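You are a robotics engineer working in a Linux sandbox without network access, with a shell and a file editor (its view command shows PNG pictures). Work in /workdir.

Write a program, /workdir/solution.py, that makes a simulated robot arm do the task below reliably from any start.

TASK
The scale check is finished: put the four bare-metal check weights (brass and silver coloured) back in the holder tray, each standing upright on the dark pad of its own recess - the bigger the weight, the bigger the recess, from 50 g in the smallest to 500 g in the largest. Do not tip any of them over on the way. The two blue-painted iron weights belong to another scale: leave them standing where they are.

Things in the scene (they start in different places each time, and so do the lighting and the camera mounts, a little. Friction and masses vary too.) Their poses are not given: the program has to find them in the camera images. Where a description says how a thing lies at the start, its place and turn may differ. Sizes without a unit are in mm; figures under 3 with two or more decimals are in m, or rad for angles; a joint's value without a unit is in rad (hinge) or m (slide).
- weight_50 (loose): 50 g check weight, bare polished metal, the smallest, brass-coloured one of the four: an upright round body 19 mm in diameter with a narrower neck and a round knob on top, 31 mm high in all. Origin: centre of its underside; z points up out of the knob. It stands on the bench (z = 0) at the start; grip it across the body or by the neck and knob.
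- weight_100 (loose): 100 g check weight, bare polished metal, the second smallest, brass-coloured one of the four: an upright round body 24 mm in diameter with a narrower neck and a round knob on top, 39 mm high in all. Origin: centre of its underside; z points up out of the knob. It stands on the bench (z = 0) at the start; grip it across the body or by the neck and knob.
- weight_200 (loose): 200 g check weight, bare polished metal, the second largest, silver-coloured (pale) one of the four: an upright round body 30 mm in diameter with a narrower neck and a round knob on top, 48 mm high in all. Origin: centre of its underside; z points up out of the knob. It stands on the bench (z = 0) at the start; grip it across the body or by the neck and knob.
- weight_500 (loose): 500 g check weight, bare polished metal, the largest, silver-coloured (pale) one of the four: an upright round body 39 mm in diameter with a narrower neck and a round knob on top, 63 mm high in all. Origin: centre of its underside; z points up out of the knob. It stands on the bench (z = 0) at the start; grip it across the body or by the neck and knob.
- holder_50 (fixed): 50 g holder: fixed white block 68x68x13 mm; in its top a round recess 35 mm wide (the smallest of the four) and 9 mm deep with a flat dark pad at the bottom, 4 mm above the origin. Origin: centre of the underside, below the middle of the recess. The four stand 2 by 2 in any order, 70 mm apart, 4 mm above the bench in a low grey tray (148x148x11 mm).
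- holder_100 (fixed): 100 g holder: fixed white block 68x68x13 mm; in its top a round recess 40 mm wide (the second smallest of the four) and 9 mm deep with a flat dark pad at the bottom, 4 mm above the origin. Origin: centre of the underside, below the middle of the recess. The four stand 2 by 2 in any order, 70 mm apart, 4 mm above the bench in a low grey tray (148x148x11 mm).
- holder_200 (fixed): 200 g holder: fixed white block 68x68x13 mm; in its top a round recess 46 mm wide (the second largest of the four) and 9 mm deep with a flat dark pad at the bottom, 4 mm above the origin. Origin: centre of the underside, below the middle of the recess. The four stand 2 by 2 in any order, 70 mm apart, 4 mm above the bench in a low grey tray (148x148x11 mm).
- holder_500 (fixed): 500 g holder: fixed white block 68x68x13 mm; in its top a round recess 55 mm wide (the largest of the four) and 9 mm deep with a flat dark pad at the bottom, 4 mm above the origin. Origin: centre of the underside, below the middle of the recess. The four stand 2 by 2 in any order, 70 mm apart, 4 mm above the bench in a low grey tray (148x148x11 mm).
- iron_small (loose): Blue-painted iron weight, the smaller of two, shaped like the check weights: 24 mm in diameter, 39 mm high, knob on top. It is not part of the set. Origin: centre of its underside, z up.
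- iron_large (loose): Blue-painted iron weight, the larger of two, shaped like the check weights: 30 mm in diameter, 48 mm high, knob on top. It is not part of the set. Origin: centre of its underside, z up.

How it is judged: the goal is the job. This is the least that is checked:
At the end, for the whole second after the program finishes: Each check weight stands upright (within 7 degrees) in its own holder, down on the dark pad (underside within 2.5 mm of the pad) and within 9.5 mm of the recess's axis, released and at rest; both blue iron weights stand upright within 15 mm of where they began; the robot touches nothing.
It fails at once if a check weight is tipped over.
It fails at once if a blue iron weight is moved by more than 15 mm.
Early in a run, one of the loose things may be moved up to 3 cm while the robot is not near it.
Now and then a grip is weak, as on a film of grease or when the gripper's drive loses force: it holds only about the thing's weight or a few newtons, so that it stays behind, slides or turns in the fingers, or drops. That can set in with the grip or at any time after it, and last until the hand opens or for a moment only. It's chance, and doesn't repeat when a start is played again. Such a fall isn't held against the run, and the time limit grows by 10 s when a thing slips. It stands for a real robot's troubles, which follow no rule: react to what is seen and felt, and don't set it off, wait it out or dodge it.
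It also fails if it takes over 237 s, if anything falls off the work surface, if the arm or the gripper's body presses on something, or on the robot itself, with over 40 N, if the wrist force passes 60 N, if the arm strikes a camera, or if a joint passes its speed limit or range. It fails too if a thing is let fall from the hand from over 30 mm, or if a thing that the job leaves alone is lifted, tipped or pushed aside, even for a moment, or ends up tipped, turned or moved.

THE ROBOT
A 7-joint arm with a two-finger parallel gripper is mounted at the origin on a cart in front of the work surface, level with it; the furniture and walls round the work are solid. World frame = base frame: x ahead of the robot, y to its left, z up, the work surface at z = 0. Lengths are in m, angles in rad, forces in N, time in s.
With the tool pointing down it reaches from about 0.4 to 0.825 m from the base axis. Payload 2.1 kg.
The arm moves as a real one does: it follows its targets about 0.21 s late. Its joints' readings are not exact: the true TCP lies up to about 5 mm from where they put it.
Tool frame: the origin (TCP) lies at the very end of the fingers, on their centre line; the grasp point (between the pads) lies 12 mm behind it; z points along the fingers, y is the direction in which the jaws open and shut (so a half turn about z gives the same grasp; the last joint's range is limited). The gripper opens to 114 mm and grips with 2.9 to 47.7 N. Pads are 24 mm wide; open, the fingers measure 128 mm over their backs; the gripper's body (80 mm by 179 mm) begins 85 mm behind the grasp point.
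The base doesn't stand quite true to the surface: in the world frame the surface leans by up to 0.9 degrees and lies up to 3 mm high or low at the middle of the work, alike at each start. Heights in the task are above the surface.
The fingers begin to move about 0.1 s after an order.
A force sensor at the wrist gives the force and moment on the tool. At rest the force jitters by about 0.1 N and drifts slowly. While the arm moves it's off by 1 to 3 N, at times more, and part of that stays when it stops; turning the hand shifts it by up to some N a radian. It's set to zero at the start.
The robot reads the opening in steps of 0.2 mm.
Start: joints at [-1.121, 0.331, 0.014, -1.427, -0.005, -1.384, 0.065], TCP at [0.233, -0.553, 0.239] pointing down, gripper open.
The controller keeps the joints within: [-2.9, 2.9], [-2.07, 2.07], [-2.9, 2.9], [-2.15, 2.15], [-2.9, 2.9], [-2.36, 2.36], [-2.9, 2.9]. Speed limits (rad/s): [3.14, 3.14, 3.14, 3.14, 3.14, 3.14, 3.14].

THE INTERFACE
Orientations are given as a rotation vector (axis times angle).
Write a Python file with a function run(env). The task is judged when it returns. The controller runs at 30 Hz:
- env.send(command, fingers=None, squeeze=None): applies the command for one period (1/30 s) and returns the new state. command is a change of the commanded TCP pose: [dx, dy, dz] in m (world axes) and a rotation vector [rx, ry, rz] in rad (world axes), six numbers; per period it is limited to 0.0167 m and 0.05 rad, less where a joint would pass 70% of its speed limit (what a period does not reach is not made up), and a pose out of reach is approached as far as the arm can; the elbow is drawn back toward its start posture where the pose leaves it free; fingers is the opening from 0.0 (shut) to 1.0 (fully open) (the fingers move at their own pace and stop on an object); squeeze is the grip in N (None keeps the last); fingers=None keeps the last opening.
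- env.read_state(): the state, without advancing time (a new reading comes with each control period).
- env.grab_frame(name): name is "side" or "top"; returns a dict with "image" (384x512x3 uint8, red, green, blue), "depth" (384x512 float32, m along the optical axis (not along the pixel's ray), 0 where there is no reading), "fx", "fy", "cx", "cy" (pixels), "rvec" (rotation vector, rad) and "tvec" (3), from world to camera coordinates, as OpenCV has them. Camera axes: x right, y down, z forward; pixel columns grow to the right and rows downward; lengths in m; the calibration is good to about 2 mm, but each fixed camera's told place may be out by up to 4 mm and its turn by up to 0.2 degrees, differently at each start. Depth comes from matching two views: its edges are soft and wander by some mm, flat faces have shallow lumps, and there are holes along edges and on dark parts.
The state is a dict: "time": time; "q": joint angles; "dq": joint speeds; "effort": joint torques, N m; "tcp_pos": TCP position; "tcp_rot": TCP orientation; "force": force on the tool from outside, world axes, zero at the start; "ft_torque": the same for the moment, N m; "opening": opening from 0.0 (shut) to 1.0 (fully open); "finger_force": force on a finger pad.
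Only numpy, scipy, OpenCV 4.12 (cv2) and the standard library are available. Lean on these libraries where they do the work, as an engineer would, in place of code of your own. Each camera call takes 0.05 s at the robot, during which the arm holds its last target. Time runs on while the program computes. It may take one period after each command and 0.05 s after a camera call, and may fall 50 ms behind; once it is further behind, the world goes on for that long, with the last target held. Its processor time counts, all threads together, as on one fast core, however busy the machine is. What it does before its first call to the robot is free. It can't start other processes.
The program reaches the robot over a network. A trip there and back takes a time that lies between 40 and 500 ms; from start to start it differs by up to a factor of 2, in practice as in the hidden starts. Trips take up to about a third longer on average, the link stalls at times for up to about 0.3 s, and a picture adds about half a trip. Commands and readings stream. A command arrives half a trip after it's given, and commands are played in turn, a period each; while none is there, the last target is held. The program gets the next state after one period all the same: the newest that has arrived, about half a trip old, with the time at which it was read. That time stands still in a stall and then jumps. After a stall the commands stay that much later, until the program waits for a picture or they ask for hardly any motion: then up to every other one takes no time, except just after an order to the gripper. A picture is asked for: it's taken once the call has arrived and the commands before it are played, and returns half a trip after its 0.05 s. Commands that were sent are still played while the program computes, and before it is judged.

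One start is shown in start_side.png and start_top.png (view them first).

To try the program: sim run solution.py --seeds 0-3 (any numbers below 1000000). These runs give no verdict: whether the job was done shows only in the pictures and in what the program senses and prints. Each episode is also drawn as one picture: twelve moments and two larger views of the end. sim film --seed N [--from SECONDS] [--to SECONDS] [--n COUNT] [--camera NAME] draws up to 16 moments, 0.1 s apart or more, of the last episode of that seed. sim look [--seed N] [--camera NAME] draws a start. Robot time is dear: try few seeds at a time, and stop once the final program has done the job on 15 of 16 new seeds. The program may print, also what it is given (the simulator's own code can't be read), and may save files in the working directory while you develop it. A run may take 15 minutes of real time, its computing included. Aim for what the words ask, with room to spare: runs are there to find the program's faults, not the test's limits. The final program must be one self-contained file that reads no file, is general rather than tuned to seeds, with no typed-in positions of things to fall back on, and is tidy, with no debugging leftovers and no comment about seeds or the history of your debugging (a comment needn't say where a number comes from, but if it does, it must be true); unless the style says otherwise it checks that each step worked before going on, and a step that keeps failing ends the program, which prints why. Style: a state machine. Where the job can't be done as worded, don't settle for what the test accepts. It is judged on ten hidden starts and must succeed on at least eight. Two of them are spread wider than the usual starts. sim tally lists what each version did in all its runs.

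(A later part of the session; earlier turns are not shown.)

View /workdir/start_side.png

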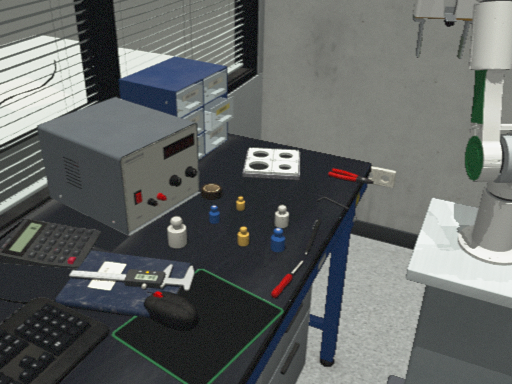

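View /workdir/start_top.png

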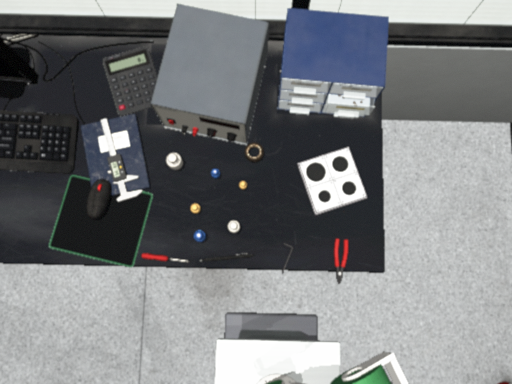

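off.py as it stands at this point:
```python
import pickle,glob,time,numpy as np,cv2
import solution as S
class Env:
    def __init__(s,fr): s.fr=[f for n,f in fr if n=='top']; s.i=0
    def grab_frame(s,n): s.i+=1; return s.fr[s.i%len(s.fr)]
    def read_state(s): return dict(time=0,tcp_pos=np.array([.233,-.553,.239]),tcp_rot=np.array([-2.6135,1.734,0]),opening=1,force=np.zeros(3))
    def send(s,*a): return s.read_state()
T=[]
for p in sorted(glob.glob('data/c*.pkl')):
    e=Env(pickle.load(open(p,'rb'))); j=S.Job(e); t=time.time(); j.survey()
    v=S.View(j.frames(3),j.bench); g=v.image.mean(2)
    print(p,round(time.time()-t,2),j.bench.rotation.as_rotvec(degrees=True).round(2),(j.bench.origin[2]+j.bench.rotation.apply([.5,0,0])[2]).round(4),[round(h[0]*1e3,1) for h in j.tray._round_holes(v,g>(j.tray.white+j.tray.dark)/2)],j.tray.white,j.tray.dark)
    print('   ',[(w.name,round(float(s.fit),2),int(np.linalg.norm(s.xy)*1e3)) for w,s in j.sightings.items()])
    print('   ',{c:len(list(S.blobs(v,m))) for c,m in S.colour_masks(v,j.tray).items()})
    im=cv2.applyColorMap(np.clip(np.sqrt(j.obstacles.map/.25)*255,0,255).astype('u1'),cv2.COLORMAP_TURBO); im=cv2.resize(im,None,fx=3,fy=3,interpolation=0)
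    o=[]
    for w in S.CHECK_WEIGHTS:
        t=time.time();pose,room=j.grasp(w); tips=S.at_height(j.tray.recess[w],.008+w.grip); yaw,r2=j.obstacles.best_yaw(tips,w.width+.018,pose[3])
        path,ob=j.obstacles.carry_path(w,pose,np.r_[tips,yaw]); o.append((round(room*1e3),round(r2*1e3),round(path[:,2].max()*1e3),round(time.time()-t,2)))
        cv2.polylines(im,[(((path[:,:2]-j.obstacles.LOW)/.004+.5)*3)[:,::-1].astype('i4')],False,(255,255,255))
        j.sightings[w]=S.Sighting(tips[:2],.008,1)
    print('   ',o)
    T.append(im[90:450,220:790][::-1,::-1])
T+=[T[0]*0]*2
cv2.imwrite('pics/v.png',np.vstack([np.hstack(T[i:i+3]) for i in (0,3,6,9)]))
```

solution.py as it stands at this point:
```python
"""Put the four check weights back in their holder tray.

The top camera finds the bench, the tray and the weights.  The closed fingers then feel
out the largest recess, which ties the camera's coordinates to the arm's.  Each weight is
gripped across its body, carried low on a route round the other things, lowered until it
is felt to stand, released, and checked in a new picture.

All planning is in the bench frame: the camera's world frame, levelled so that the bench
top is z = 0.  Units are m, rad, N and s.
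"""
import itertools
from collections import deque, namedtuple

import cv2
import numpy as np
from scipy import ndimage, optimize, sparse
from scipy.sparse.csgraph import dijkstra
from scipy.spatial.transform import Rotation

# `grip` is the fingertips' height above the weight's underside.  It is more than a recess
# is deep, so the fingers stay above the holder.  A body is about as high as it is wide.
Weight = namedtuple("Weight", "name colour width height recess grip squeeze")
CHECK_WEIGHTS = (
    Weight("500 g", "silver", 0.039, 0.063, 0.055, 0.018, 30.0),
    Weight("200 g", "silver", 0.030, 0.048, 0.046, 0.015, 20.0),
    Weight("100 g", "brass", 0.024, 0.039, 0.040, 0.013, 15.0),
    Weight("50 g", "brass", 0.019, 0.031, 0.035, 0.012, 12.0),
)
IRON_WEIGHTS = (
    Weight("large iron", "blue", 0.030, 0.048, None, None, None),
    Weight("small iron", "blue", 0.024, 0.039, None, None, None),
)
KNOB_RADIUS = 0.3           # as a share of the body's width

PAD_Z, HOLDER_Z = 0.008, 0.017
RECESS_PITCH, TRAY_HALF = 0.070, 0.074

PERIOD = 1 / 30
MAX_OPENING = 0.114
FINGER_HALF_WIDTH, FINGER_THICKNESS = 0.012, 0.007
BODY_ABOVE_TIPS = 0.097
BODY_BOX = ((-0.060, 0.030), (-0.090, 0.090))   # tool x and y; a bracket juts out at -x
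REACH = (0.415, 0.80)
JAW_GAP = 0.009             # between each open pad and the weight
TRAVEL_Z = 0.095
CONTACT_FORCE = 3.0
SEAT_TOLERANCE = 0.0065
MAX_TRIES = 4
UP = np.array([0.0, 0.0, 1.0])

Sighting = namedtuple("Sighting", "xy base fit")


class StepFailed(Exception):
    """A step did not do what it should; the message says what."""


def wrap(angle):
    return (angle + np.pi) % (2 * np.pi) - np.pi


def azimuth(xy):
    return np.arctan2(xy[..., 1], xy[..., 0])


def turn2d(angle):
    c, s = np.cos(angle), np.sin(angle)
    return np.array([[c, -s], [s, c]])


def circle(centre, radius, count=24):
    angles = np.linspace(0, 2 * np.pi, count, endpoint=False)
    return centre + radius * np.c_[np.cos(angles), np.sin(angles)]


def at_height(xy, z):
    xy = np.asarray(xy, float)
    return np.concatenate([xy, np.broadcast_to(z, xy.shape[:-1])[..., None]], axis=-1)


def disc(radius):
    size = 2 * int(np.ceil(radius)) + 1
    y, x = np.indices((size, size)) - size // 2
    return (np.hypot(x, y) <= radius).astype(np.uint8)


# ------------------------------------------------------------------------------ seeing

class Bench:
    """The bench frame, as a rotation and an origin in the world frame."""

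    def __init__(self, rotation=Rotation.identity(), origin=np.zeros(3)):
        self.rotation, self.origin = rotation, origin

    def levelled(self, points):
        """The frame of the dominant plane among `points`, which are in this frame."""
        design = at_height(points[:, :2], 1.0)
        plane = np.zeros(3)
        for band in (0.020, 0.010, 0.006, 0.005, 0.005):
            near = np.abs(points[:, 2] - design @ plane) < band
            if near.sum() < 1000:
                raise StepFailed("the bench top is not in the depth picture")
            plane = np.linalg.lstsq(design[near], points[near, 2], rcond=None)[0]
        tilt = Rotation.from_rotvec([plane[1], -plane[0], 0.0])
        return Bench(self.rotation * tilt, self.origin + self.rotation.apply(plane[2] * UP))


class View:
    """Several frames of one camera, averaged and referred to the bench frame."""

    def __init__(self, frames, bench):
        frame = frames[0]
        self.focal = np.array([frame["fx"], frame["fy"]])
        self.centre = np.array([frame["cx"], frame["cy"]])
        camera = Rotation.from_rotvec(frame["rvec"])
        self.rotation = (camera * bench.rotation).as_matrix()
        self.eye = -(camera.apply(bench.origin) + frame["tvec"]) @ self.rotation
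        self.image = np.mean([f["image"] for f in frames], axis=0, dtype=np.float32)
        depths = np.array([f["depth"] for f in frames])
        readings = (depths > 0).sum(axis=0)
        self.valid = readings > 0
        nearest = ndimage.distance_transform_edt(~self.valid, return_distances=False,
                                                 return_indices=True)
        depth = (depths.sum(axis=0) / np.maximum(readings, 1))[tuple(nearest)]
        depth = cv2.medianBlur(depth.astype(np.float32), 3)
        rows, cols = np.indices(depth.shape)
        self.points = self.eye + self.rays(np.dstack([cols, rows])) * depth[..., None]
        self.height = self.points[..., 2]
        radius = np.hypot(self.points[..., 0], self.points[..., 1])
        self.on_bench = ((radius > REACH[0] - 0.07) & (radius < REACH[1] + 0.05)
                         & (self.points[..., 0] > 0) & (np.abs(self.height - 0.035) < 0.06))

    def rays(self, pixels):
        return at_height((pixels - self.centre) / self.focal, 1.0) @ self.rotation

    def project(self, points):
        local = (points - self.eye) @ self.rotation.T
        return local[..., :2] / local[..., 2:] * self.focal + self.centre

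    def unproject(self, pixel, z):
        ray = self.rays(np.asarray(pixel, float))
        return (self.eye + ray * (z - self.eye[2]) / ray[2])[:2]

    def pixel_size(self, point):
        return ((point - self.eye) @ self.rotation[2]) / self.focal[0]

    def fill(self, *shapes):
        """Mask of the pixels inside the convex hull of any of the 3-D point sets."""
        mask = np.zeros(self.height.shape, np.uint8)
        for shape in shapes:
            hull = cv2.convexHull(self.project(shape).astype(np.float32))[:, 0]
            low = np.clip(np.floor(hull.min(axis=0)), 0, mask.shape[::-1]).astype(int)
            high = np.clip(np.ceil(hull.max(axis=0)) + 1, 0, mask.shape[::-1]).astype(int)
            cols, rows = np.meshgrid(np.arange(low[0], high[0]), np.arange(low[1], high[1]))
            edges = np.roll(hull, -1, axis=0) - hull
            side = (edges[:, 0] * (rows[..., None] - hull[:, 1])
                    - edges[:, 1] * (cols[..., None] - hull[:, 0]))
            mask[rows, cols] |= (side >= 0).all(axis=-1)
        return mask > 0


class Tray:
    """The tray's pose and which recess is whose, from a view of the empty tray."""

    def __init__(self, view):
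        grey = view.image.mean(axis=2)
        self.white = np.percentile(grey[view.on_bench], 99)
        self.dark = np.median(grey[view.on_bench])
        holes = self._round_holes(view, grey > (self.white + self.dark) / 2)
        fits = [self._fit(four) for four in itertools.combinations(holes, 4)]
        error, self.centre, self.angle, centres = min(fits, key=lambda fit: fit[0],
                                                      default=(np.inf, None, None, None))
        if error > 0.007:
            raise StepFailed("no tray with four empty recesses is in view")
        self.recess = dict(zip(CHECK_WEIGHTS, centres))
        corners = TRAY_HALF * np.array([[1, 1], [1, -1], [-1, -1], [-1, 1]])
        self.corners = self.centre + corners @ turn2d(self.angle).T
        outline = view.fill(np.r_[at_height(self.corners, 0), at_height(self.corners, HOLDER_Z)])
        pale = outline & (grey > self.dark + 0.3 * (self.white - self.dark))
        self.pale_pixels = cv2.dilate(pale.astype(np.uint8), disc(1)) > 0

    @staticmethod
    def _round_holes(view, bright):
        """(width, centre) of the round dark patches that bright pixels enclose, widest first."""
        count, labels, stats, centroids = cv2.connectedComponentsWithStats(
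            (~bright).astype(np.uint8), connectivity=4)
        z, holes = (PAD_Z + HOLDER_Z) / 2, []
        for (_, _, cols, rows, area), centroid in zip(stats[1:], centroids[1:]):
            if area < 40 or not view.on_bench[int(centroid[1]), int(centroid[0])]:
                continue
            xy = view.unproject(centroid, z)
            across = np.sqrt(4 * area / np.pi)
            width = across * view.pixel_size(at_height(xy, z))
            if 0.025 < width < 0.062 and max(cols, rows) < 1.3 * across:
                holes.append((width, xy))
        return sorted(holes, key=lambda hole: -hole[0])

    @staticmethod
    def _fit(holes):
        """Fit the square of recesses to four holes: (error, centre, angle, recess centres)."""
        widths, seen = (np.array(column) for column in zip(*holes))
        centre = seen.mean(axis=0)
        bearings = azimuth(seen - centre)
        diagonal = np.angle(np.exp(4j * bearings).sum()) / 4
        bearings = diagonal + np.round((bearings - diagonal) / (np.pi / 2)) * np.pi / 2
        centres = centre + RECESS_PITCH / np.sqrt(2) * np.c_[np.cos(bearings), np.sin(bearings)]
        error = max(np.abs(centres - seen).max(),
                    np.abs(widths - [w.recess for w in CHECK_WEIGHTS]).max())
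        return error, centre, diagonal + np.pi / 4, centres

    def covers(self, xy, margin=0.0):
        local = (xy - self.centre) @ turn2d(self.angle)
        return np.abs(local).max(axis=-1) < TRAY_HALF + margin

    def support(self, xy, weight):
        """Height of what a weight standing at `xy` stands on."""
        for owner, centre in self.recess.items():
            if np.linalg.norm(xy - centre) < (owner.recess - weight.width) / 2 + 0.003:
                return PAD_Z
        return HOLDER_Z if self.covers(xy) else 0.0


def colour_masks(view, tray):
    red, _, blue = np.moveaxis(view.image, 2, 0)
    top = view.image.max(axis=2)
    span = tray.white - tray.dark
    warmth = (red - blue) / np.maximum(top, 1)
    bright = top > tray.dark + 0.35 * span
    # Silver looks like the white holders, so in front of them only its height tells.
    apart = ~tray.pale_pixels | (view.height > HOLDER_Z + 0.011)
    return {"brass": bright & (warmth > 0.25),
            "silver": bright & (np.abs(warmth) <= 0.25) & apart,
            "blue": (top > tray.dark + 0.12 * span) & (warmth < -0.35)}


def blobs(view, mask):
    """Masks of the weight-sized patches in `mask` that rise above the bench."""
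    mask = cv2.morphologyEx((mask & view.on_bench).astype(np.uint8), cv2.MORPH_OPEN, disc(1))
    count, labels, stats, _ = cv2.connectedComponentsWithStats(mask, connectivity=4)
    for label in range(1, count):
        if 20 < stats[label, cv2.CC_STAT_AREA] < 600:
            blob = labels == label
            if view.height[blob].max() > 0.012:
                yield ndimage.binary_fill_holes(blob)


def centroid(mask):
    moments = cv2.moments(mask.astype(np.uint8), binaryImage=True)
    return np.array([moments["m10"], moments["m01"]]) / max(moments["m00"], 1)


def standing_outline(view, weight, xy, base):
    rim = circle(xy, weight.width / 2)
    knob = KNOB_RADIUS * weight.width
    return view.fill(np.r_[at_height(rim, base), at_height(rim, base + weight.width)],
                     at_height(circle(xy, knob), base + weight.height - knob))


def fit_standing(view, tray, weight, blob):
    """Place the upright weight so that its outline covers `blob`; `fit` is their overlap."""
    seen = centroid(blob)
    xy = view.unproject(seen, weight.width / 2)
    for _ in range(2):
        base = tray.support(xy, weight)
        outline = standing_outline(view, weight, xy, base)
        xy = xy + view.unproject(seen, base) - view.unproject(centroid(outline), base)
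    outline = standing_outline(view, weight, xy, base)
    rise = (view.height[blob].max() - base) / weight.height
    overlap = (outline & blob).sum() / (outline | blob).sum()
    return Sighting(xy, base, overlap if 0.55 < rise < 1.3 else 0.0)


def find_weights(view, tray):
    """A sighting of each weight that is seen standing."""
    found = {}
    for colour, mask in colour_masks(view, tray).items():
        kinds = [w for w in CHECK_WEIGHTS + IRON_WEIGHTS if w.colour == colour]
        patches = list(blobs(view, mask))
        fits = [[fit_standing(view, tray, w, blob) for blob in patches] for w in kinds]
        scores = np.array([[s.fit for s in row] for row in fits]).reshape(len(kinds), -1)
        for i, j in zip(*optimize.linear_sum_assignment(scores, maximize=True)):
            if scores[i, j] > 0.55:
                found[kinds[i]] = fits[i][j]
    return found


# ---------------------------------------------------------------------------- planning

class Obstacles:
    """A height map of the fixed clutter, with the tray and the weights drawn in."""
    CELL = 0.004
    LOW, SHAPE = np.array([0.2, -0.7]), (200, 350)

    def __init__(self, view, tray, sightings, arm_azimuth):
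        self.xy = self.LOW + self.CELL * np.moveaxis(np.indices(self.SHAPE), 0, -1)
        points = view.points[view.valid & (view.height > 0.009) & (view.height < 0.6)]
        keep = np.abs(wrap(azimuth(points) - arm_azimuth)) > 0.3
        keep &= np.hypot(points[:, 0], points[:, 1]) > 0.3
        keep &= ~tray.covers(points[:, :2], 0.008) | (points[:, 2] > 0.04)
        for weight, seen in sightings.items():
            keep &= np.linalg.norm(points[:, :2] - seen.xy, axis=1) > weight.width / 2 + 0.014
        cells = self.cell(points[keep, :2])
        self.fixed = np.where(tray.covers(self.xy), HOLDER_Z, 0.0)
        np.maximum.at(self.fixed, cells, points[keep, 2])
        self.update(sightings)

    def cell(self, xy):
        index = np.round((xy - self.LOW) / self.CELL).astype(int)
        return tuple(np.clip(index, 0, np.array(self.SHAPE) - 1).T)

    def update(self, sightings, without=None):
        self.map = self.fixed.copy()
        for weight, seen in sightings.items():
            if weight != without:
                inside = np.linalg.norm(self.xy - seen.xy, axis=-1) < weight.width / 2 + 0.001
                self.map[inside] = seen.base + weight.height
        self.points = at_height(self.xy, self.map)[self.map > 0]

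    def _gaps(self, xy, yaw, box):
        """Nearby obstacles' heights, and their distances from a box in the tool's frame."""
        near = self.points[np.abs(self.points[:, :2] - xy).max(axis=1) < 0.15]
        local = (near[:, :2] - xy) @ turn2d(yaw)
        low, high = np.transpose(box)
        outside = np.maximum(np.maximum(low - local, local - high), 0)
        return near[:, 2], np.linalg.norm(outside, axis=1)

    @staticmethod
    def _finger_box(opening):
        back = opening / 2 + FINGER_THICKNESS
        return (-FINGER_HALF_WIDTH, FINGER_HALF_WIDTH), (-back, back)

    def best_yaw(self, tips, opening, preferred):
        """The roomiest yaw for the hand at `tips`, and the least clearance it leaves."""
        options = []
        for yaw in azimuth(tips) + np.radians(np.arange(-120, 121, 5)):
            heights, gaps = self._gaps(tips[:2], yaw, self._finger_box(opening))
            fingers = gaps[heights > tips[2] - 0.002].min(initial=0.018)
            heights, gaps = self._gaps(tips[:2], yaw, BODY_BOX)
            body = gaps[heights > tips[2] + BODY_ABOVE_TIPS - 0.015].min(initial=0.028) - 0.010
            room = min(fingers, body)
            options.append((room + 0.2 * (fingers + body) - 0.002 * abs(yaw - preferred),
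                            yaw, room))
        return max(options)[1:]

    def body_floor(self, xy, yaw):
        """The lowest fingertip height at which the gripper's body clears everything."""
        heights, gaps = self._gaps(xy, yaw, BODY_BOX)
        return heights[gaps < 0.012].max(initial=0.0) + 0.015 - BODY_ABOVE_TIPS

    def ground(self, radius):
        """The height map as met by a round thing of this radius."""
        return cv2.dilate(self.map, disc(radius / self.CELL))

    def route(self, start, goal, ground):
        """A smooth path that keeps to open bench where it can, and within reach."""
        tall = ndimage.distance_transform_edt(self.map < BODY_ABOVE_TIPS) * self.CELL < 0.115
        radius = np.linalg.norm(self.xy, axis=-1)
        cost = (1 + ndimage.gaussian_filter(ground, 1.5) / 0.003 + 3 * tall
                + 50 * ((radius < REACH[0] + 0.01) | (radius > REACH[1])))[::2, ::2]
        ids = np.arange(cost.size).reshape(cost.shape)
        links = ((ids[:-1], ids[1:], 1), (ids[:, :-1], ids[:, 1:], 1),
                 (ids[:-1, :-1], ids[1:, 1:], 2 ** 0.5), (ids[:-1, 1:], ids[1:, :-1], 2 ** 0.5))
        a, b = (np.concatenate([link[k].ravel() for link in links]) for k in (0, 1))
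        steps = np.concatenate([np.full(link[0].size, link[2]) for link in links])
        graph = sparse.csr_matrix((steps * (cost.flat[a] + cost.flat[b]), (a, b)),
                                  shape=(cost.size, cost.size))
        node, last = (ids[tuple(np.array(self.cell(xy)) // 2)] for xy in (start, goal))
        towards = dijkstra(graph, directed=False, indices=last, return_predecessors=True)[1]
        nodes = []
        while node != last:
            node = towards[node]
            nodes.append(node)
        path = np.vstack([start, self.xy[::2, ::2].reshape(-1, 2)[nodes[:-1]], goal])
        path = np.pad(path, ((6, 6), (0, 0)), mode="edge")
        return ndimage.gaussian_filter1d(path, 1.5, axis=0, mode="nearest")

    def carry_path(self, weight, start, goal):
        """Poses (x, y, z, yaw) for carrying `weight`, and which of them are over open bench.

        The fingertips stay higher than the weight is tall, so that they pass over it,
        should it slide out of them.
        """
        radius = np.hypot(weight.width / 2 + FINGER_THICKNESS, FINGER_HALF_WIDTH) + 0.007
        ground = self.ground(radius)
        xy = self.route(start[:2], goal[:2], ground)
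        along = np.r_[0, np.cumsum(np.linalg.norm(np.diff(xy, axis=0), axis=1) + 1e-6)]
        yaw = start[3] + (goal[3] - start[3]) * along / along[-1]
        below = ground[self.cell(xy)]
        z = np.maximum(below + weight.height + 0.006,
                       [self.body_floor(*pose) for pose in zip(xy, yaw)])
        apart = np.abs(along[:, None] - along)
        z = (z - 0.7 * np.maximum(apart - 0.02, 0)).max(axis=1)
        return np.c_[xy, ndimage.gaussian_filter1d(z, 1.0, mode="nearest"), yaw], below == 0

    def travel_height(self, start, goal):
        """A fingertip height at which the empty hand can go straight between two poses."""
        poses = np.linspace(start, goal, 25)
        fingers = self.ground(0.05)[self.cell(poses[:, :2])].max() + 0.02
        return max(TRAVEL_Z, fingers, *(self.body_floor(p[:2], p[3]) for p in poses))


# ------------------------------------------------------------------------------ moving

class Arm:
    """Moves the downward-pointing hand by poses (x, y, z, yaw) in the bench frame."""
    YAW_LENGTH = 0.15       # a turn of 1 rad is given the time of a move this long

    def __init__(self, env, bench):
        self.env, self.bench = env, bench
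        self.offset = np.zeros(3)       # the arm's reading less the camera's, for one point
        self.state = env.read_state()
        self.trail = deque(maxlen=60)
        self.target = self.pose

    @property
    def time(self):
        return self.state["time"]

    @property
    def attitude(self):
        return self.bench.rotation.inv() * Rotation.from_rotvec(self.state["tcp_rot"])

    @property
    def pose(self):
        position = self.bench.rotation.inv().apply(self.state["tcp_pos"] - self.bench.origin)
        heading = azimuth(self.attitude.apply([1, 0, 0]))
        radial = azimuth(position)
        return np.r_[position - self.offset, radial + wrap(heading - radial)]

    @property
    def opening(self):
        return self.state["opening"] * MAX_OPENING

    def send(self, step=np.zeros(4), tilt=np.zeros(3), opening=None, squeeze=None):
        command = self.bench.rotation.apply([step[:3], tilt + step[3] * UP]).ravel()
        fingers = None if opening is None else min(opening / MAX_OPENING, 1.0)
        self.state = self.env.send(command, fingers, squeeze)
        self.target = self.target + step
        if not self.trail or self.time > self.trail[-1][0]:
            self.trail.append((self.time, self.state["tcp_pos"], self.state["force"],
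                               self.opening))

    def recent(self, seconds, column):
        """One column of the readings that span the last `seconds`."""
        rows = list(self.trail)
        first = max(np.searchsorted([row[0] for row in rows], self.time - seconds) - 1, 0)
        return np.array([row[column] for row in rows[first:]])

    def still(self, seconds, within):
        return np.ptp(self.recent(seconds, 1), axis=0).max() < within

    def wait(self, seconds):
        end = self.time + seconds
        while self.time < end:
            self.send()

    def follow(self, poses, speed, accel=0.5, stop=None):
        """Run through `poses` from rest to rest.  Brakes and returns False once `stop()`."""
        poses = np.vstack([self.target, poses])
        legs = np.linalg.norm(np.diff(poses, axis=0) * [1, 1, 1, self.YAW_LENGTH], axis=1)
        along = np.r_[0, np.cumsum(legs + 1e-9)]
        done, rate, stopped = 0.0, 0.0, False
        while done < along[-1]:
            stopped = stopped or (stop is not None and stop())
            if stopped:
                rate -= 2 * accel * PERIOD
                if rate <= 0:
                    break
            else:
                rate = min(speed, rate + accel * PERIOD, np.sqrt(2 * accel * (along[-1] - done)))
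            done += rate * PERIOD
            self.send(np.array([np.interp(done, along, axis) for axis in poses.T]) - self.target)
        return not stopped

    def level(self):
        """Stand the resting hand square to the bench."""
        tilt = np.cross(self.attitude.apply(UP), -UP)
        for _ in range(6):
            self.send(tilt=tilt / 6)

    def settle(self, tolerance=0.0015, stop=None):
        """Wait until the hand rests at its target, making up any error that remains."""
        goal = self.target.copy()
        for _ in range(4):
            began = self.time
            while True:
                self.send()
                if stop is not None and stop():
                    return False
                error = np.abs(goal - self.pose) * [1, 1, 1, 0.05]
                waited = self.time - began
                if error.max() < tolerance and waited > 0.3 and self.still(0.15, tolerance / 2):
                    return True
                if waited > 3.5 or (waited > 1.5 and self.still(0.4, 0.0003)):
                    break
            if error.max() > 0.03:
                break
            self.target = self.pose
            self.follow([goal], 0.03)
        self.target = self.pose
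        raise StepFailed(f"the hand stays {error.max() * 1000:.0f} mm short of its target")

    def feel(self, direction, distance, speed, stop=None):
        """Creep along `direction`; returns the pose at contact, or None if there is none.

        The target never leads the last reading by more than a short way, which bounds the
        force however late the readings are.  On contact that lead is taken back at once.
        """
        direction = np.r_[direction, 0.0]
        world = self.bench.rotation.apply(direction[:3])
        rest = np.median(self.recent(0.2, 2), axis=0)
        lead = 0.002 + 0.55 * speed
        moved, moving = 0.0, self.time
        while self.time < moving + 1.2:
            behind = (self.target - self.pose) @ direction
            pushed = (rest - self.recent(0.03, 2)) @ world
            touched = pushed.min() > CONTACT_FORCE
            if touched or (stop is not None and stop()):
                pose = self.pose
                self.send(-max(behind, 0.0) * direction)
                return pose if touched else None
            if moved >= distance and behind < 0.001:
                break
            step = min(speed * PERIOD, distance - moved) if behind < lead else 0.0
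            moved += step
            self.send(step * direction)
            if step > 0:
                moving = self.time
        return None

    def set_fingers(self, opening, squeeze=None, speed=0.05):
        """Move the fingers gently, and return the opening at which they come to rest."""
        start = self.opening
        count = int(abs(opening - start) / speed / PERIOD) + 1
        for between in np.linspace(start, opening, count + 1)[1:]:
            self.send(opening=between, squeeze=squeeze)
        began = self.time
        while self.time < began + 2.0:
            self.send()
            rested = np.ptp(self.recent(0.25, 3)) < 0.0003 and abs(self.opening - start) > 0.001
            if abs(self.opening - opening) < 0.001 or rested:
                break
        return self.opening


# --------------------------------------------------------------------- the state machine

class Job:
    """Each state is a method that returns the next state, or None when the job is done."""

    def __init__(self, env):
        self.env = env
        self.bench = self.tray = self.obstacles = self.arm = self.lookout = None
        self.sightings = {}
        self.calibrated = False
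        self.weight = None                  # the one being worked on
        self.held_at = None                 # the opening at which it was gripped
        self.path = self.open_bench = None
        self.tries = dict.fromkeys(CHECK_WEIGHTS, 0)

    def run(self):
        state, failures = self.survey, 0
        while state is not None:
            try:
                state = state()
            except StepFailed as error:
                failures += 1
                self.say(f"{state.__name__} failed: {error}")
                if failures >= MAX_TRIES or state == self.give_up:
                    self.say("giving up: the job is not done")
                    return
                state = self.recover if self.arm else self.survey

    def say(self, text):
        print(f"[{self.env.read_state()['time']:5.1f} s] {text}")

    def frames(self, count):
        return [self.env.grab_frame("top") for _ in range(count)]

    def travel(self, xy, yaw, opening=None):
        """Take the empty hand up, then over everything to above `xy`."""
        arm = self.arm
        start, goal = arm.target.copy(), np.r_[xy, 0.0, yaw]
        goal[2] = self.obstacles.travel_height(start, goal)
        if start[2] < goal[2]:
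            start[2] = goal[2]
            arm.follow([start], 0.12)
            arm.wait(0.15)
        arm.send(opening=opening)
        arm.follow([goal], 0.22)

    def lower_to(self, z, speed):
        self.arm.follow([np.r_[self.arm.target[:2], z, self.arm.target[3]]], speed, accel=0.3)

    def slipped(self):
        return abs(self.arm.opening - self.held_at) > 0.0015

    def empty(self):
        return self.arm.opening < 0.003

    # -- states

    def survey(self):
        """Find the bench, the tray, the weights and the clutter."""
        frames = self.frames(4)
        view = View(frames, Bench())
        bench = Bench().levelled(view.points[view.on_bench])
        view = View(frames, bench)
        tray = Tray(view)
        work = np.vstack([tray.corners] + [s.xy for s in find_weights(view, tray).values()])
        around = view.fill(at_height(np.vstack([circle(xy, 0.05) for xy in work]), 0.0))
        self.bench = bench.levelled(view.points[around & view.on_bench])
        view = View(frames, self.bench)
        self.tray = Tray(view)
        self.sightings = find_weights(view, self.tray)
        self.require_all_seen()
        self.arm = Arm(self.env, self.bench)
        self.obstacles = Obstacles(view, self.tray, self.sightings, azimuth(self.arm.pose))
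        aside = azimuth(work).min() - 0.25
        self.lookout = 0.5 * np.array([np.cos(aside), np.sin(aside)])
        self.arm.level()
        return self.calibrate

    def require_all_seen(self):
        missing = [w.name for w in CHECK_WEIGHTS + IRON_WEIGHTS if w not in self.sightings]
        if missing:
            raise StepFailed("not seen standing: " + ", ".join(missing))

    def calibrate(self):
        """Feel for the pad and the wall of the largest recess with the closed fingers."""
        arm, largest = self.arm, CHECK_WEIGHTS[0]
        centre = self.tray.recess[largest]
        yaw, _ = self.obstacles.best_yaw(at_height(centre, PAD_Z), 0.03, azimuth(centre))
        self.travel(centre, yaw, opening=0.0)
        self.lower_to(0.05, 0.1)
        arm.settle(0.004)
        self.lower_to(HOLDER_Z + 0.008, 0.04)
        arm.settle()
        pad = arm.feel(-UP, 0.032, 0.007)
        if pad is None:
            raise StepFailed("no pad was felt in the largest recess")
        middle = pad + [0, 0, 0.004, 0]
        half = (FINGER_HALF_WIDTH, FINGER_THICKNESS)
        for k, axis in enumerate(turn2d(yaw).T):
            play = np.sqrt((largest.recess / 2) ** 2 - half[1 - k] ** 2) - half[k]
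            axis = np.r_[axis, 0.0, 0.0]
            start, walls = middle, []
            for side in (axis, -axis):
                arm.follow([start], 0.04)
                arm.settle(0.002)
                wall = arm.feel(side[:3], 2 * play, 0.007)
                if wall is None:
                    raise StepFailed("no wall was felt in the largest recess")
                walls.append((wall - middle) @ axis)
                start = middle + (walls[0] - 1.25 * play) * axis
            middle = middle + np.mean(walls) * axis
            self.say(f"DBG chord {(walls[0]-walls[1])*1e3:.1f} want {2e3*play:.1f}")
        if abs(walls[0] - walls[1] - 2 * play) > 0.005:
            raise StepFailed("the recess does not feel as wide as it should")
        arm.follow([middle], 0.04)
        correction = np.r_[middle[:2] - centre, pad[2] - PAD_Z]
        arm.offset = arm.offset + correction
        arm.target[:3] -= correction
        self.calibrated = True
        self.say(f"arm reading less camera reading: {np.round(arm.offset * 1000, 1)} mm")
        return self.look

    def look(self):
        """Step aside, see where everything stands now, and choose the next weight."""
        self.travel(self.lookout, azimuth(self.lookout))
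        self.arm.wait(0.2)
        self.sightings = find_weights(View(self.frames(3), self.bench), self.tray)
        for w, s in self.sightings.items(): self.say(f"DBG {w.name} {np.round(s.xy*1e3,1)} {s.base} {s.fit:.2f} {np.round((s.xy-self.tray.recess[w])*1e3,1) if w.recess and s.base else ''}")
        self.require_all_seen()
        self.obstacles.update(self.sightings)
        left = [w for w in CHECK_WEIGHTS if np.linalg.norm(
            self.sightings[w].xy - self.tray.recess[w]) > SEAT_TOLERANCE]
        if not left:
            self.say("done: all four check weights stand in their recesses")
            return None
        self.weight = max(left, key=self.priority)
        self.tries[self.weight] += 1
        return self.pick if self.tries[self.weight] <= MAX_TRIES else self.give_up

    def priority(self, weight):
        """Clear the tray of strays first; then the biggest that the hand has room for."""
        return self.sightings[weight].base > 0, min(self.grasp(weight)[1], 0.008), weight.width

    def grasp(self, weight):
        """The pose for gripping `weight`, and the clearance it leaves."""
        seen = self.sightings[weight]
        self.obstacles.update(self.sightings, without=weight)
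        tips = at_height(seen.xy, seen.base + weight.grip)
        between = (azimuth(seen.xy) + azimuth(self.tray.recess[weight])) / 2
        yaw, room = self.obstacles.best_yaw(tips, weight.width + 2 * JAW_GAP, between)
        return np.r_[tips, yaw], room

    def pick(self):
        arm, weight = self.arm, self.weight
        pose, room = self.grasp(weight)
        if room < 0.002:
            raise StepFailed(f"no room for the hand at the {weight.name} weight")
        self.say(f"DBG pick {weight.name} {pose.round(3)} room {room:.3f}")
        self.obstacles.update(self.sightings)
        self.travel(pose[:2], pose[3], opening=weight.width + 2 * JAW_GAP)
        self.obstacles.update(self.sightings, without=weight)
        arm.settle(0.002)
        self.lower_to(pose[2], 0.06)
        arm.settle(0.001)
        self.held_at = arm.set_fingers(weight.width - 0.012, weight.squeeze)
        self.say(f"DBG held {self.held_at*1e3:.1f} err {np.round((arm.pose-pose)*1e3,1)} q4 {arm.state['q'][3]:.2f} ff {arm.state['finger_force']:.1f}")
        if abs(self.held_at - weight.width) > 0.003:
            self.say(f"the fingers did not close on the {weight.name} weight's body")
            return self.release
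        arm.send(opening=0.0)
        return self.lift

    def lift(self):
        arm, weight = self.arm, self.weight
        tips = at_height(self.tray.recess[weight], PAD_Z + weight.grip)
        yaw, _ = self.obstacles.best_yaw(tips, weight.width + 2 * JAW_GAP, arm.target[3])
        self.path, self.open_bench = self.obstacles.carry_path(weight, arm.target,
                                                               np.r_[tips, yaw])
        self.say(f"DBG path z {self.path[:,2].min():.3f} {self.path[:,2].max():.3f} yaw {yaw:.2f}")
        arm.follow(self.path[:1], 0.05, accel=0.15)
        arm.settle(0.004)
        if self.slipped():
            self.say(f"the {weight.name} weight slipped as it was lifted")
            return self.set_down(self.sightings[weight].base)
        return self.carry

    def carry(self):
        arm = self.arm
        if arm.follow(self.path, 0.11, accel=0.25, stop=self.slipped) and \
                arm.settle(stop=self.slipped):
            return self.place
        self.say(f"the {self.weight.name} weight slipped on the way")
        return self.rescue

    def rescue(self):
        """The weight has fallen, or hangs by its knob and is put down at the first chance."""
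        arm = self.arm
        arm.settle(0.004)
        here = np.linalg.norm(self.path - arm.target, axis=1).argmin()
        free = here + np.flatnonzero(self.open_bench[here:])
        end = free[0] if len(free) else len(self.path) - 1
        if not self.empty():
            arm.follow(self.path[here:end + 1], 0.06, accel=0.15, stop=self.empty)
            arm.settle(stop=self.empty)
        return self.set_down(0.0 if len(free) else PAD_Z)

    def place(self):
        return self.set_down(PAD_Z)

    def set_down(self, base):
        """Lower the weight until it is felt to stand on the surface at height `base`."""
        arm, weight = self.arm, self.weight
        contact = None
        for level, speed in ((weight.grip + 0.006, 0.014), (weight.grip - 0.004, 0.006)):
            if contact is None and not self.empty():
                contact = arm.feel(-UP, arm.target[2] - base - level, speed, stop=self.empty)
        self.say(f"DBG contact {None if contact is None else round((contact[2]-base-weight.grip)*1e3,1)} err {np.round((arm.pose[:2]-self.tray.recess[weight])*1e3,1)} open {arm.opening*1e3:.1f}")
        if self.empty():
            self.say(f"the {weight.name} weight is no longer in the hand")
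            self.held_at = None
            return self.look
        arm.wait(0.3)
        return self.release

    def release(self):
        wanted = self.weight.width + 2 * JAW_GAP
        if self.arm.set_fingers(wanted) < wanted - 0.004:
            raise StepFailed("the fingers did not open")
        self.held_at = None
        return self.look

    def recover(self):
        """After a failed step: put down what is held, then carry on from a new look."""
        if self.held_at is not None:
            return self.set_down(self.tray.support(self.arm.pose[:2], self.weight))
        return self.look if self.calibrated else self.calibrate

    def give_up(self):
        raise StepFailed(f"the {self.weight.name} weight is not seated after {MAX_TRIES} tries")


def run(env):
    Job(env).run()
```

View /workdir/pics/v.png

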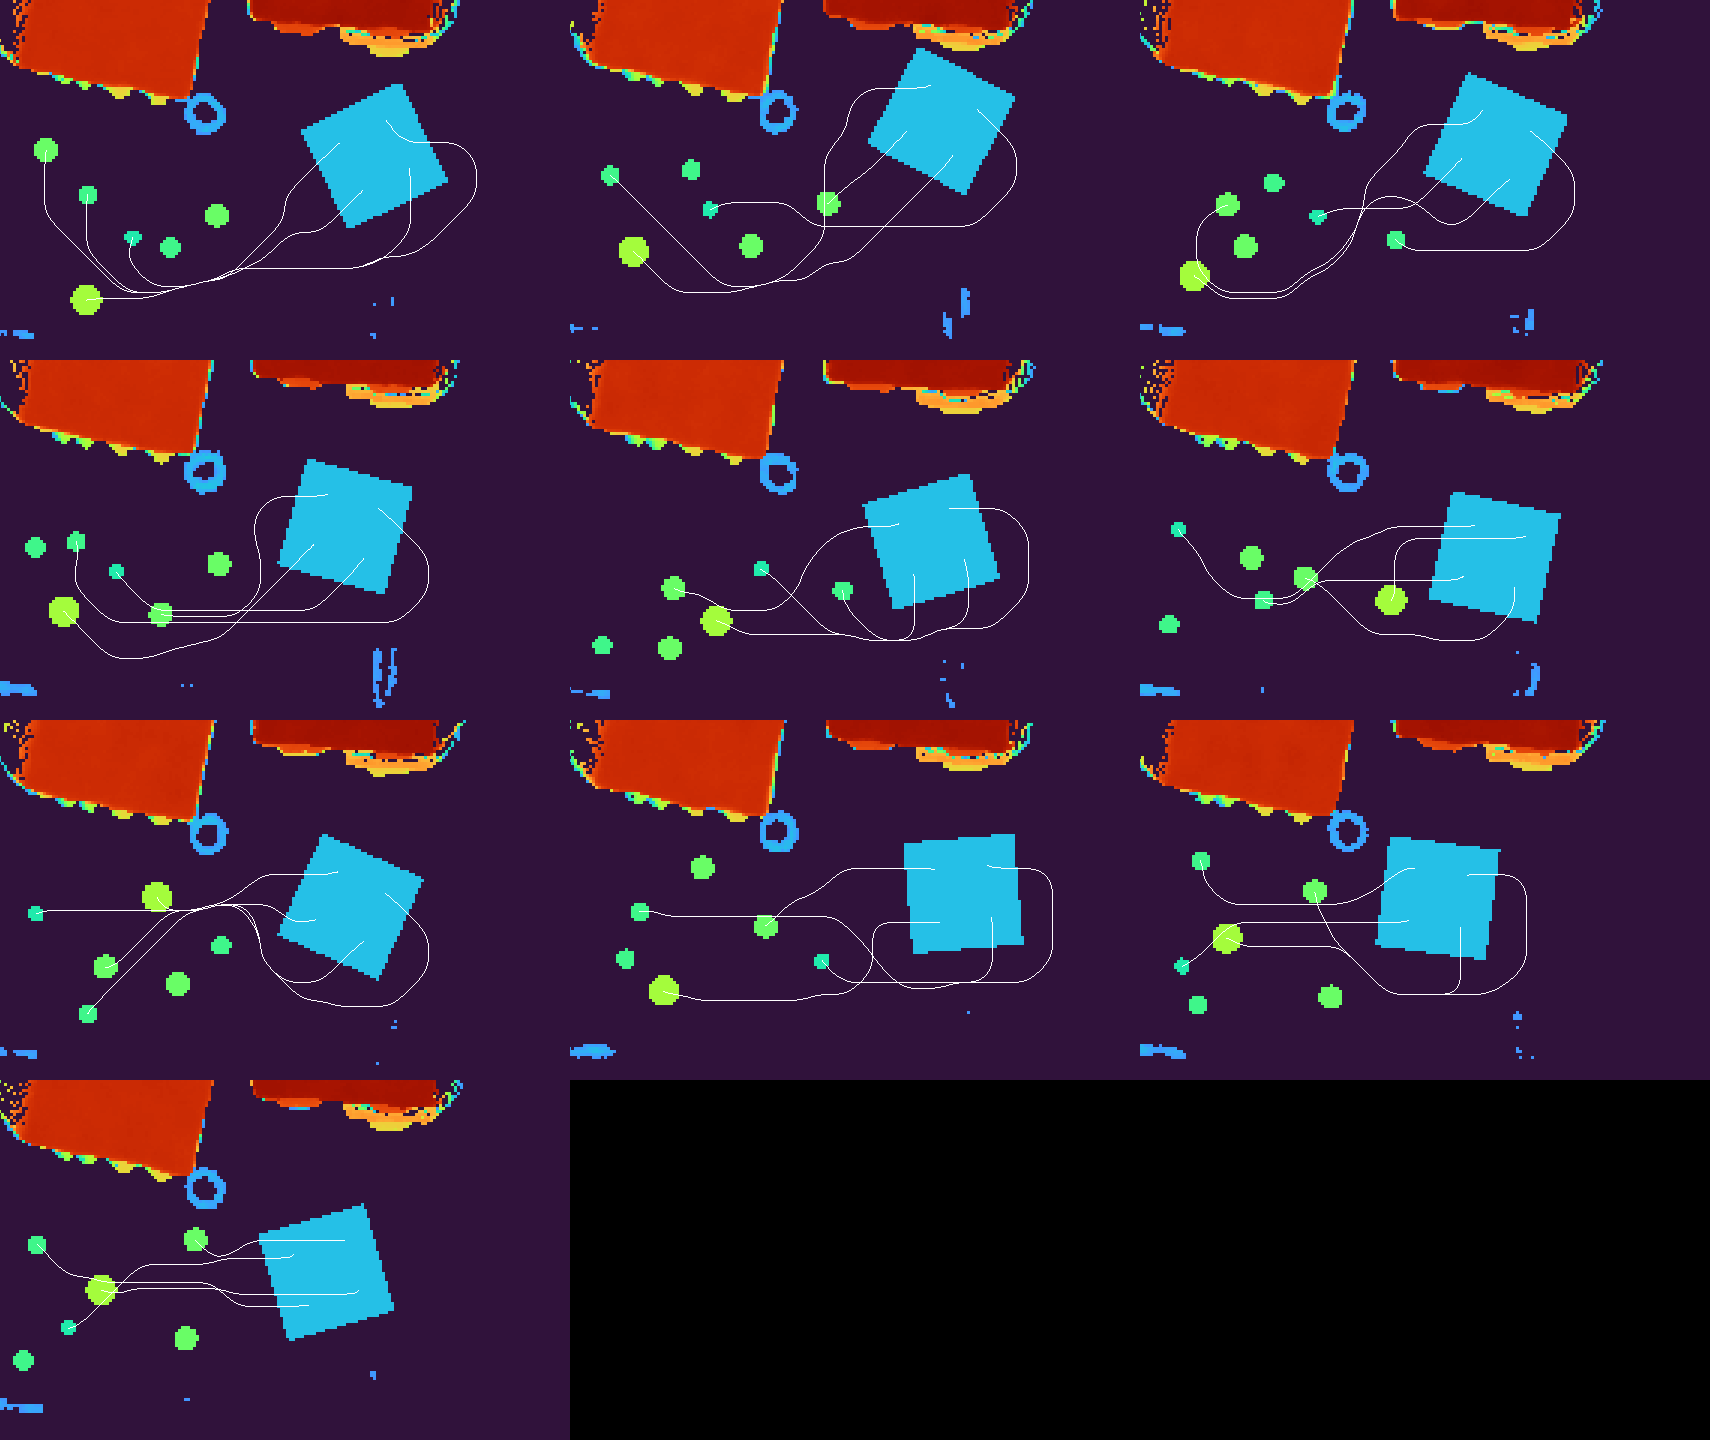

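```bash
cd /workdir; python3 - <<'E'
s=open('solution.py').read()
s=s.replace("""        error = max(np.abs(centres - seen).max(),
                    np.abs(widths - [w.recess for w in CHECK_WEIGHTS]).max())
""","""        # Walls and glare make all four look narrower than they are, by the same amount.
        shrink = widths - [w.recess for w in CHECK_WEIGHTS]
        error = max(np.abs(centres - seen).max(), np.abs(shrink - shrink.mean()).max())
""").replace("if error > 0.007:","if error > 0.004:").replace("0.025 < width < 0.062","0.022 < width < 0.062")
s=s.replace("""        np.maximum.at(self.fixed, cells, points[keep, 2])
""","""        np.maximum.at(self.fixed, cells, points[keep, 2])
        pixels = np.round(view.project(at_height(self.xy, 0.0))).astype(int)
        cols, rows = np.moveaxis(np.clip(pixels, 0, np.array(view.height.shape[::-1]) - 1), 2, 0)
        self.to_edge = ndimage.distance_transform_edt(view.height[rows, cols] > -0.03) * self.CELL
""")
s=s.replace("""+ 3 * tall
""","""+ 3 * tall
                + 20 * (self.to_edge < 0.07)
""")
s=s.replace("""        bench = Bench().levelled(view.points[view.on_bench])
""","""        change = cv2.absdiff(frames[0]["image"], frames[-1]["image"]).max(axis=2)
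        if (change[view.on_bench] > 60).sum() > 15:
            raise StepFailed("something moved between the pictures")
        bench = Bench().levelled(view.points[view.on_bench])
""")
s=s.replace("0.12 * span","0.2 * span")
open('solution.py','w').write(s)
E
cat >> off.py <<'E'
for p in sorted(glob.glob('data/c*.pkl')):
    e=Env(pickle.load(open(p,'rb'))); j=S.Job(e); j.survey(); v=S.View(j.frames(3),j.bench)
    print({w.name:sorted([round(float(S.fit_standing(v,j.tray,w,b).fit),2) for b in S.blobs(v,S.colour_masks(v,j.tray)[w.colour])])[::-1][:3] for w in S.CHECK_WEIGHTS+S.IRON_WEIGHTS})
E
python3 off.py | tail -10
cat > tail.py <<'E'

class _Log:
    def __init__(s,env): s.e=env; s.L=[]; s.F=[]
    def read_state(s): return s.e.read_state()
    def send(s,c,f=None,q=None):
        st=s.e.send(c,f,q); s.L.append((s.job.arm.target.copy() if s.job.arm else None,s.job.arm.pose if s.job.arm else None,st)); return st
    def grab_frame(s,n):
        f=s.e.grab_frame(n); s.F.append((s.e.read_state()['time'],n,f)); return f
def run(env):
    import pickle
    l=_Log(env); l.job=Job(l)
    try: l.job.run()
    finally:
        k=int(abs(l.F[0][2]['tvec'][0])*1e7)%100000; print('log',k)
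        pickle.dump((l.L,l.F),open(f'data/r{k}.pkl','wb'))
E
cat solution.py tail.py > dev.py; sim run dev.py --seeds 0-1
```

```text
{'500 g': [0.94, 0.57, 0.0], '200 g': [0.9, 0.61, 0.55], '100 g': [0.94, 0.67, 0.26], '50 g': [0.94, 0.6, 0.42], 'large iron': [0.91, 0.63], 'small iron': [0.95, 0.61]}
{'500 g': [0.96, 0.64, 0.0], '200 g': [0.92, 0.62, 0.56], '100 g': [0.92, 0.75, 0.0], '50 g': [0.82, 0.61, 0.0], 'large iron': [0.93, 0.55], 'small iron': [0.73, 0.57]}
{'500 g': [0.89, 0.59, 0.0], '200 g': [0.9, 0.63, 0.62], '100 g': [0.99, 0.69, 0.24], '50 g': [0.94, 0.59, 0.4], 'large iron': [0.81, 0.36], 'small iron': [0.74, 0.54]}
{'500 g': [0.93, 0.67, 0.0], '200 g': [0.88, 0.59, 0.18], '100 g': [0.92, 0.74, 0.26], '50 g': [0.81, 0.59, 0.41], 'large iron': [0.91, 0.49], 'small iron': [0.62, 0.57]}
{'500 g': [0.93, 0.66, 0.0], '200 g': [0.9, 0.6, 0.55], '100 g': [0.85, 0.8, 0.28], '50 g': [0.8, 0.51, 0.45], 'large iron': [0.92, 0.47], 'small iron': [0.66, 0.63]}
{'500 g': [0.93, 0.66, 0.0], '200 g': [0.88, 0.63, 0.18], '100 g': [0.86, 0.77, 0.0], '50 g': [0.85, 0.54, 0.0], 'large iron': [0.89, 0.51], 'small iron': [0.66, 0.65]}
{'500 g': [0.95, 0.66, 0.0], '200 g': [0.93, 0.64, 0.56], '100 g': [0.84, 0.7, 0.25], '50 g': [0.9, 0.52, 0.4], 'large iron': [0.88, 0.71], 'small iron': [0.86, 0.59]}
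{'500 g': [0.94, 0.63, 0.0], '200 g': [0.93, 0.6, 0.56], '100 g': [0.93, 0.79, 0.28], '50 g': [0.8, 0.62, 0.45], 'large iron': [0.9, 0.57], 'small iron': [0.74, 0.63]}
{'500 g': [0.94, 0.58, 0.0], '200 g': [0.86, 0.61, 0.59], '100 g': [0.83, 0.64, 0.0], '50 g': [0.9, 0.67, 0.0], 'large iron': [0.93, 0.39], 'small iron': [0.65, 0.58]}
{'500 g': [0.89, 0.59, 0.0], '200 g': [0.93, 0.61, 0.19], '100 g': [0.94, 0.7, 0.0], '50 g': [0.88, 0.63, 0.0], 'large iron': [0.91, 0.48], 'small iron': [0.66, 0.65]}
seed 0: ran (174.89 s, 3.84 s of it while the program computed)
  peaks (forces smoothed over 0.04 s; joint_speed as a share of its limit): {'wrist_N': 18.03, 'joint_speed': 0.13}
  printed:
    [ 21.8 s] DBG chord 29.3 want 29.2
    [ 32.2 s] DBG chord 37.3 want 35.5
    [ 32.7 s] arm reading less camera reading: [0.5 1.4 1.5] mm
    [ 37.1 s] DBG 100 g [574.3 311. ] 0.0 0.87 
    [ 37.1 s] DBG 50 g [517.5 164.9] 0.0 0.96 
    [ 37.1 s] DBG 500 g [463.3 267.1] 0.0 0.92 
    [ 37.1 s] DBG 200 g [526.5   8. ] 0.0 0.95 
    [ 37.1 s] DBG large iron [469.8 109.1] 0.0 0.96 
    [ 37.1 s] DBG small iron [570.6 189.9] 0.0 0.72 
    [ 37.5 s] DBG pick 500 g [0.463 0.267 0.018 0.087] room 0.018
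    [ 44.9 s] DBG held 37.8 err [-0.3 -0.7  0.1  3.8] q4 -1.86 ff 30.0
    [ 45.0 s] DBG path z 0.069 0.086 yaw 0.09
    [ 59.0 s] DBG contact 1.1 err [ 0.1 -0. ] open 37.8
    [ 64.6 s] DBG 100 g [574.3 311. ] 0.0 0.87 
    [ 64.6 s] DBG 50 g [517.5 164.9] 0.0 0.96 
    [ 64.6 s] DBG 500 g [ 588.5 -160.1] 0.008 0.91 [-1.7 -1.1]
    [ 64.6 s] DBG 200 g [526.3   8. ] 0.0 0.95 
    [ 64.6 s] DBG large iron [470. 109.] 0.0 0.96 
    [ 64.6 s] DBG small iron [570.6 189.9] 0.0 0.72 
    [ 64.8 s] DBG pick 200 g [ 0.526  0.008  0.015 -0.072] room 0.018
    [ 71.3 s] DBG held 29.1 err [-0.6 -0.1 -0.3  0. ] q4 -1.88 ff 20.0
    [ 71.4 s] DBG path z 0.054 0.071 yaw -0.07
    [ 73.1 s] the 200 g weight slipped as it was lifted
    [ 73.1 s] DBG contact None err [-96.3 104.9] open 0.5
    [ 73.1 s] the 200 g weight is no longer in the hand
    [ 77.6 s] DBG 100 g [574.3 311. ] 0.0 0.87 
    [ 77.6 s] DBG 50 g [517.5 164.9] 0.0 0.96 
    [ 77.6 s] DBG 500 g [ 588.3 -160.7] 0.008 0.92 [-1.8 -1.7]
    [ 77.6 s] DBG 200 g [527.1   7.4] 0.0 0.94 
    [ 77.6 s] DBG large iron [469.8 109.1] 0.0 0.96 
    [ 77.6 s] DBG small iron [570.5 190.1] 0.0 0.71 
    [ 77.9 s] DBG pick 200 g [ 0.527  0.007  0.015 -0.073] room 0.018
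    [ 84.7 s] DBG held 29.1 err [-0.7 -0.  -0.5 -0.1] q4 -1.88 ff 20.0
    [ 84.8 s] DBG path z 0.054 0.071 yaw -0.07
    [ 94.4 s] DBG contact 0.0 err [ 0.1 -0. ] open 29.1
    [100.4 s] DBG 100 g [574.3 311. ] 0.0 0.87 
    [100.4 s] DBG 50 g [517.5 164.9] 0.0 0.96 
    [100.4 s] DBG 500 g [ 588.3 -160.3] 0.008 0.89 [-1.9 -1.4]
    [100.4 s] DBG 200 g [623.2 -97.8] 0.008 0.93 [ 0.5 -0.8]
    [100.4 s] DBG large iron [470. 109.] 0.0 0.96 
    [100.4 s] DBG small iron [571.1 190.6] 0.0 0.71 
    [100.6 s] DBG pick 100 g [0.574 0.311 0.013 0.147] room 0.018
    [109.2 s] DBG held 23.1 err [ 0.1 -0.   0.1 -0.1] q4 -1.54 ff 3.4
    [109.4 s] DBG path z 0.045 0.062 yaw -0.19
    [111.0 s] the 100 g weight slipped as it was lifted
    [111.0 s] DBG contact None err [-110.6  440.4] open 0.5
    [111.0 s] the 100 g weight is no longer in the hand
    [117.2 s] DBG 100 g [574.5 309.7] 0.0 0.86 
    [117.2 s] DBG 50 g [517.5 164.9] 0.0 0.96 
    [117.2 s] DBG 500 g [ 588.1 -160.8] 0.008 0.90 [-2.  -1.8]
    [117.2 s] DBG 200 g [623.3 -97.1] 0.008 0.92 [ 0.7 -0.1]
    [117.2 s] DBG large iron [469.8 109.1] 0.0 0.96 
    [117.2 s] DBG small iron [570.3 189.8] 0.0 0.73 
    [117.3 s] DBG pick 100 g [0.574 0.31  0.013 0.145] room 0.018
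    [125.5 s] DBG held 22.6 err [-0.3 -0.3 -0.4 -0.1] q4 -1.54 ff 15.0
    [125.6 s] DBG path z 0.045 0.062 yaw -0.19
    [139.7 s] DBG contact 0.3 err [0. 0.] open 22.6
    [145.8 s] DBG 100 g [ 683.4 -130.5] 0.008 0.89 [-1.3 -1. ]
    [145.8 s] DBG 50 g [517.5 164.9] 0.0 0.96 
    [145.8 s] DBG 500 g [ 588.3 -160.5] 0.008 0.91 [-1.8 -1.5]
    [145.8 s] DBG 200 g [623.6 -97.5] 0.008 0.90 [ 0.9 -0.5]
    [145.8 s] DBG large iron [469.8 109.1] 0.0 0.96 
    [145.8 s] DBG small iron [570.6 189.9] 0.0 0.72 
    [145.9 s] DBG pick 50 g [0.517 0.165 0.012 0.047] room 0.018
    [152.9 s] DBG held 18.0 err [-0.1 -0.  -0.  -0. ] q4 -1.84 ff 12.0
    [153.0 s] DBG path z 0.037 0.108 yaw 0.06
    [167.5 s] DBG contact 1.1 err [0. 0.] open 18.0
    [173.2 s] DBG 100 g [ 683.4 -130.7] 0.008 0.87 [-1.2 -1.2]
    [173.2 s] DBG 50 g [ 650.7 -192.9] 0.008 0.94 [-1.4 -1.4]
    [173.2 s] DBG 500 g [ 588.4 -160.5] 0.008 0.92 [-1.7 -1.5]
    [173.2 s] DBG 200 g [624.3 -97.2] 0.008 0.88 [ 1.6 -0.2]
    [173.2 s] DBG large iron [470. 109.] 0.0 0.96 
    [173.2 s] DBG small iron [570.6 189.9] 0.0 0.72 
    [173.2 s] done: all four check weights stand in their recesses
    log 76248
seed 1: ran (140.25 s, 2.99 s of it while the program computed)
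  peaks (forces smoothed over 0.04 s; joint_speed as a share of its limit): {'wrist_N': 11.91, 'joint_speed': 0.31}
  printed:
    [ 20.4 s] DBG chord 29.9 want 29.2
    [ 29.4 s] DBG chord 36.4 want 35.5
    [ 29.9 s] arm reading less camera reading: [ 5.  -2.3  5.5] mm
    [ 33.9 s] DBG 100 g [539.1 234.6] 0.0 0.89 
    [ 33.9 s] DBG 50 g [471.9 155.7] 0.0 0.88 
    [ 33.9 s] DBG 500 g [397.9 236.3] 0.0 0.96 
    [ 33.9 s] DBG 200 g [598.3 289.8] 0.0 0.88 
    [ 33.9 s] DBG large iron [510.9  62.2] 0.0 0.92 
    [ 33.9 s] DBG small iron [467.8 124.3] 0.0 0.88 
    [ 34.3 s] DBG pick 500 g [0.398 0.236 0.018 0.187] room 0.018
    [ 42.0 s] DBG held 38.0 err [-0.1 -0.6  0.   2.8] q4 -2.03 ff 30.0
    [ 42.2 s] DBG path z 0.069 0.086 yaw 0.18
    [ 54.9 s] DBG contact 1.9 err [ 0.2 -0.1] open 38.0
    [ 60.1 s] DBG 100 g [539.  234.8] 0.0 0.89 
    [ 60.1 s] DBG 50 g [471.9 155.7] 0.0 0.88 
    [ 60.1 s] DBG 500 g [ 606.9 -102.2] 0.008 0.83 [ 0.4 -1. ]
    [ 60.1 s] DBG 200 g [598.3 289.8] 0.0 0.88 
    [ 60.1 s] DBG large iron [510.9  62.2] 0.0 0.92 
    [ 60.1 s] DBG small iron [467.8 124.3] 0.0 0.88 
    [ 60.4 s] DBG pick 200 g [0.598 0.29  0.015 0.102] room 0.018
    [ 68.3 s] DBG held 29.1 err [-0.7 -0.3 -0.6  0.1] q4 -1.49 ff 20.0
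    [ 68.4 s] DBG path z 0.054 0.071 yaw 0.11
    [ 81.6 s] DBG contact -0.6 err [-0. -0.] open 29.1
    [ 86.7 s] DBG 100 g [539.  234.8] 0.0 0.89 
    [ 86.7 s] DBG 50 g [471.9 155.7] 0.0 0.88 
    [ 86.7 s] DBG 500 g [ 606.9 -102. ] 0.008 0.83 [ 0.4 -0.8]
    [ 86.7 s] DBG 200 g [ 542.6 -132.5] 0.008 0.87 [-0.9 -0.9]
    [ 86.7 s] DBG large iron [510.9  62.2] 0.0 0.92 
    [ 86.7 s] DBG small iron [467.8 124.3] 0.0 0.88 
    [ 86.9 s] DBG pick 100 g [0.539 0.235 0.013 0.062] room 0.018
    [ 94.4 s] DBG held 22.6 err [-0.3 -0.2 -0.2  0.1] q4 -1.71 ff 15.0
    [ 94.5 s] DBG path z 0.045 0.062 yaw 0.10
    [107.6 s] DBG contact 1.0 err [ 0.1 -0. ] open 22.6
    [112.9 s] DBG 100 g [ 637.3 -165.6] 0.008 0.85 [ 0.3 -1.4]
    [112.9 s] DBG 50 g [471.9 155.7] 0.0 0.88 
    [112.9 s] DBG 500 g [ 607.2 -101.9] 0.008 0.84 [ 0.8 -0.7]
    [112.9 s] DBG 200 g [ 542.7 -132.9] 0.008 0.88 [-0.7 -1.2]
    [112.9 s] DBG large iron [510.9  62.2] 0.0 0.92 
    [112.9 s] DBG small iron [467.8 124.2] 0.0 0.89 
    [113.0 s] DBG pick 50 g [0.472 0.156 0.012 1.453] room 0.008
    [120.7 s] DBG held 17.8 err [-0.1 -0.  -0.1 -0. ] q4 -1.95 ff 12.0
    [120.8 s] DBG path z 0.037 0.076 yaw 1.42
    [132.7 s] DBG contact 1.2 err [-0.  0.] open 17.8
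    [138.7 s] DBG 100 g [ 637.3 -165.6] 0.008 0.85 [ 0.3 -1.4]
    [138.7 s] DBG 50 g [ 574.7 -195.2] 0.008 0.91 [ 0.8 -0.5]
    [138.7 s] DBG 500 g [ 608.6 -102.8] 0.008 0.90 [ 2.1 -1.6]
    [138.7 s] DBG 200 g [ 542.9 -132.8] 0.008 0.90 [-0.6 -1.2]
    [138.7 s] DBG large iron [510.8  62.3] 0.0 0.94 
    [138.7 s] DBG small iron [467.8 124.3] 0.0 0.88 
    [138.7 s] done: all four check weights stand in their recesses
    log 959
seed 0 drawn, picture: /workdir/pics/film_13_0.png
seed 1 drawn, picture: /workdir/pics/film_13_1.png
2 run
```

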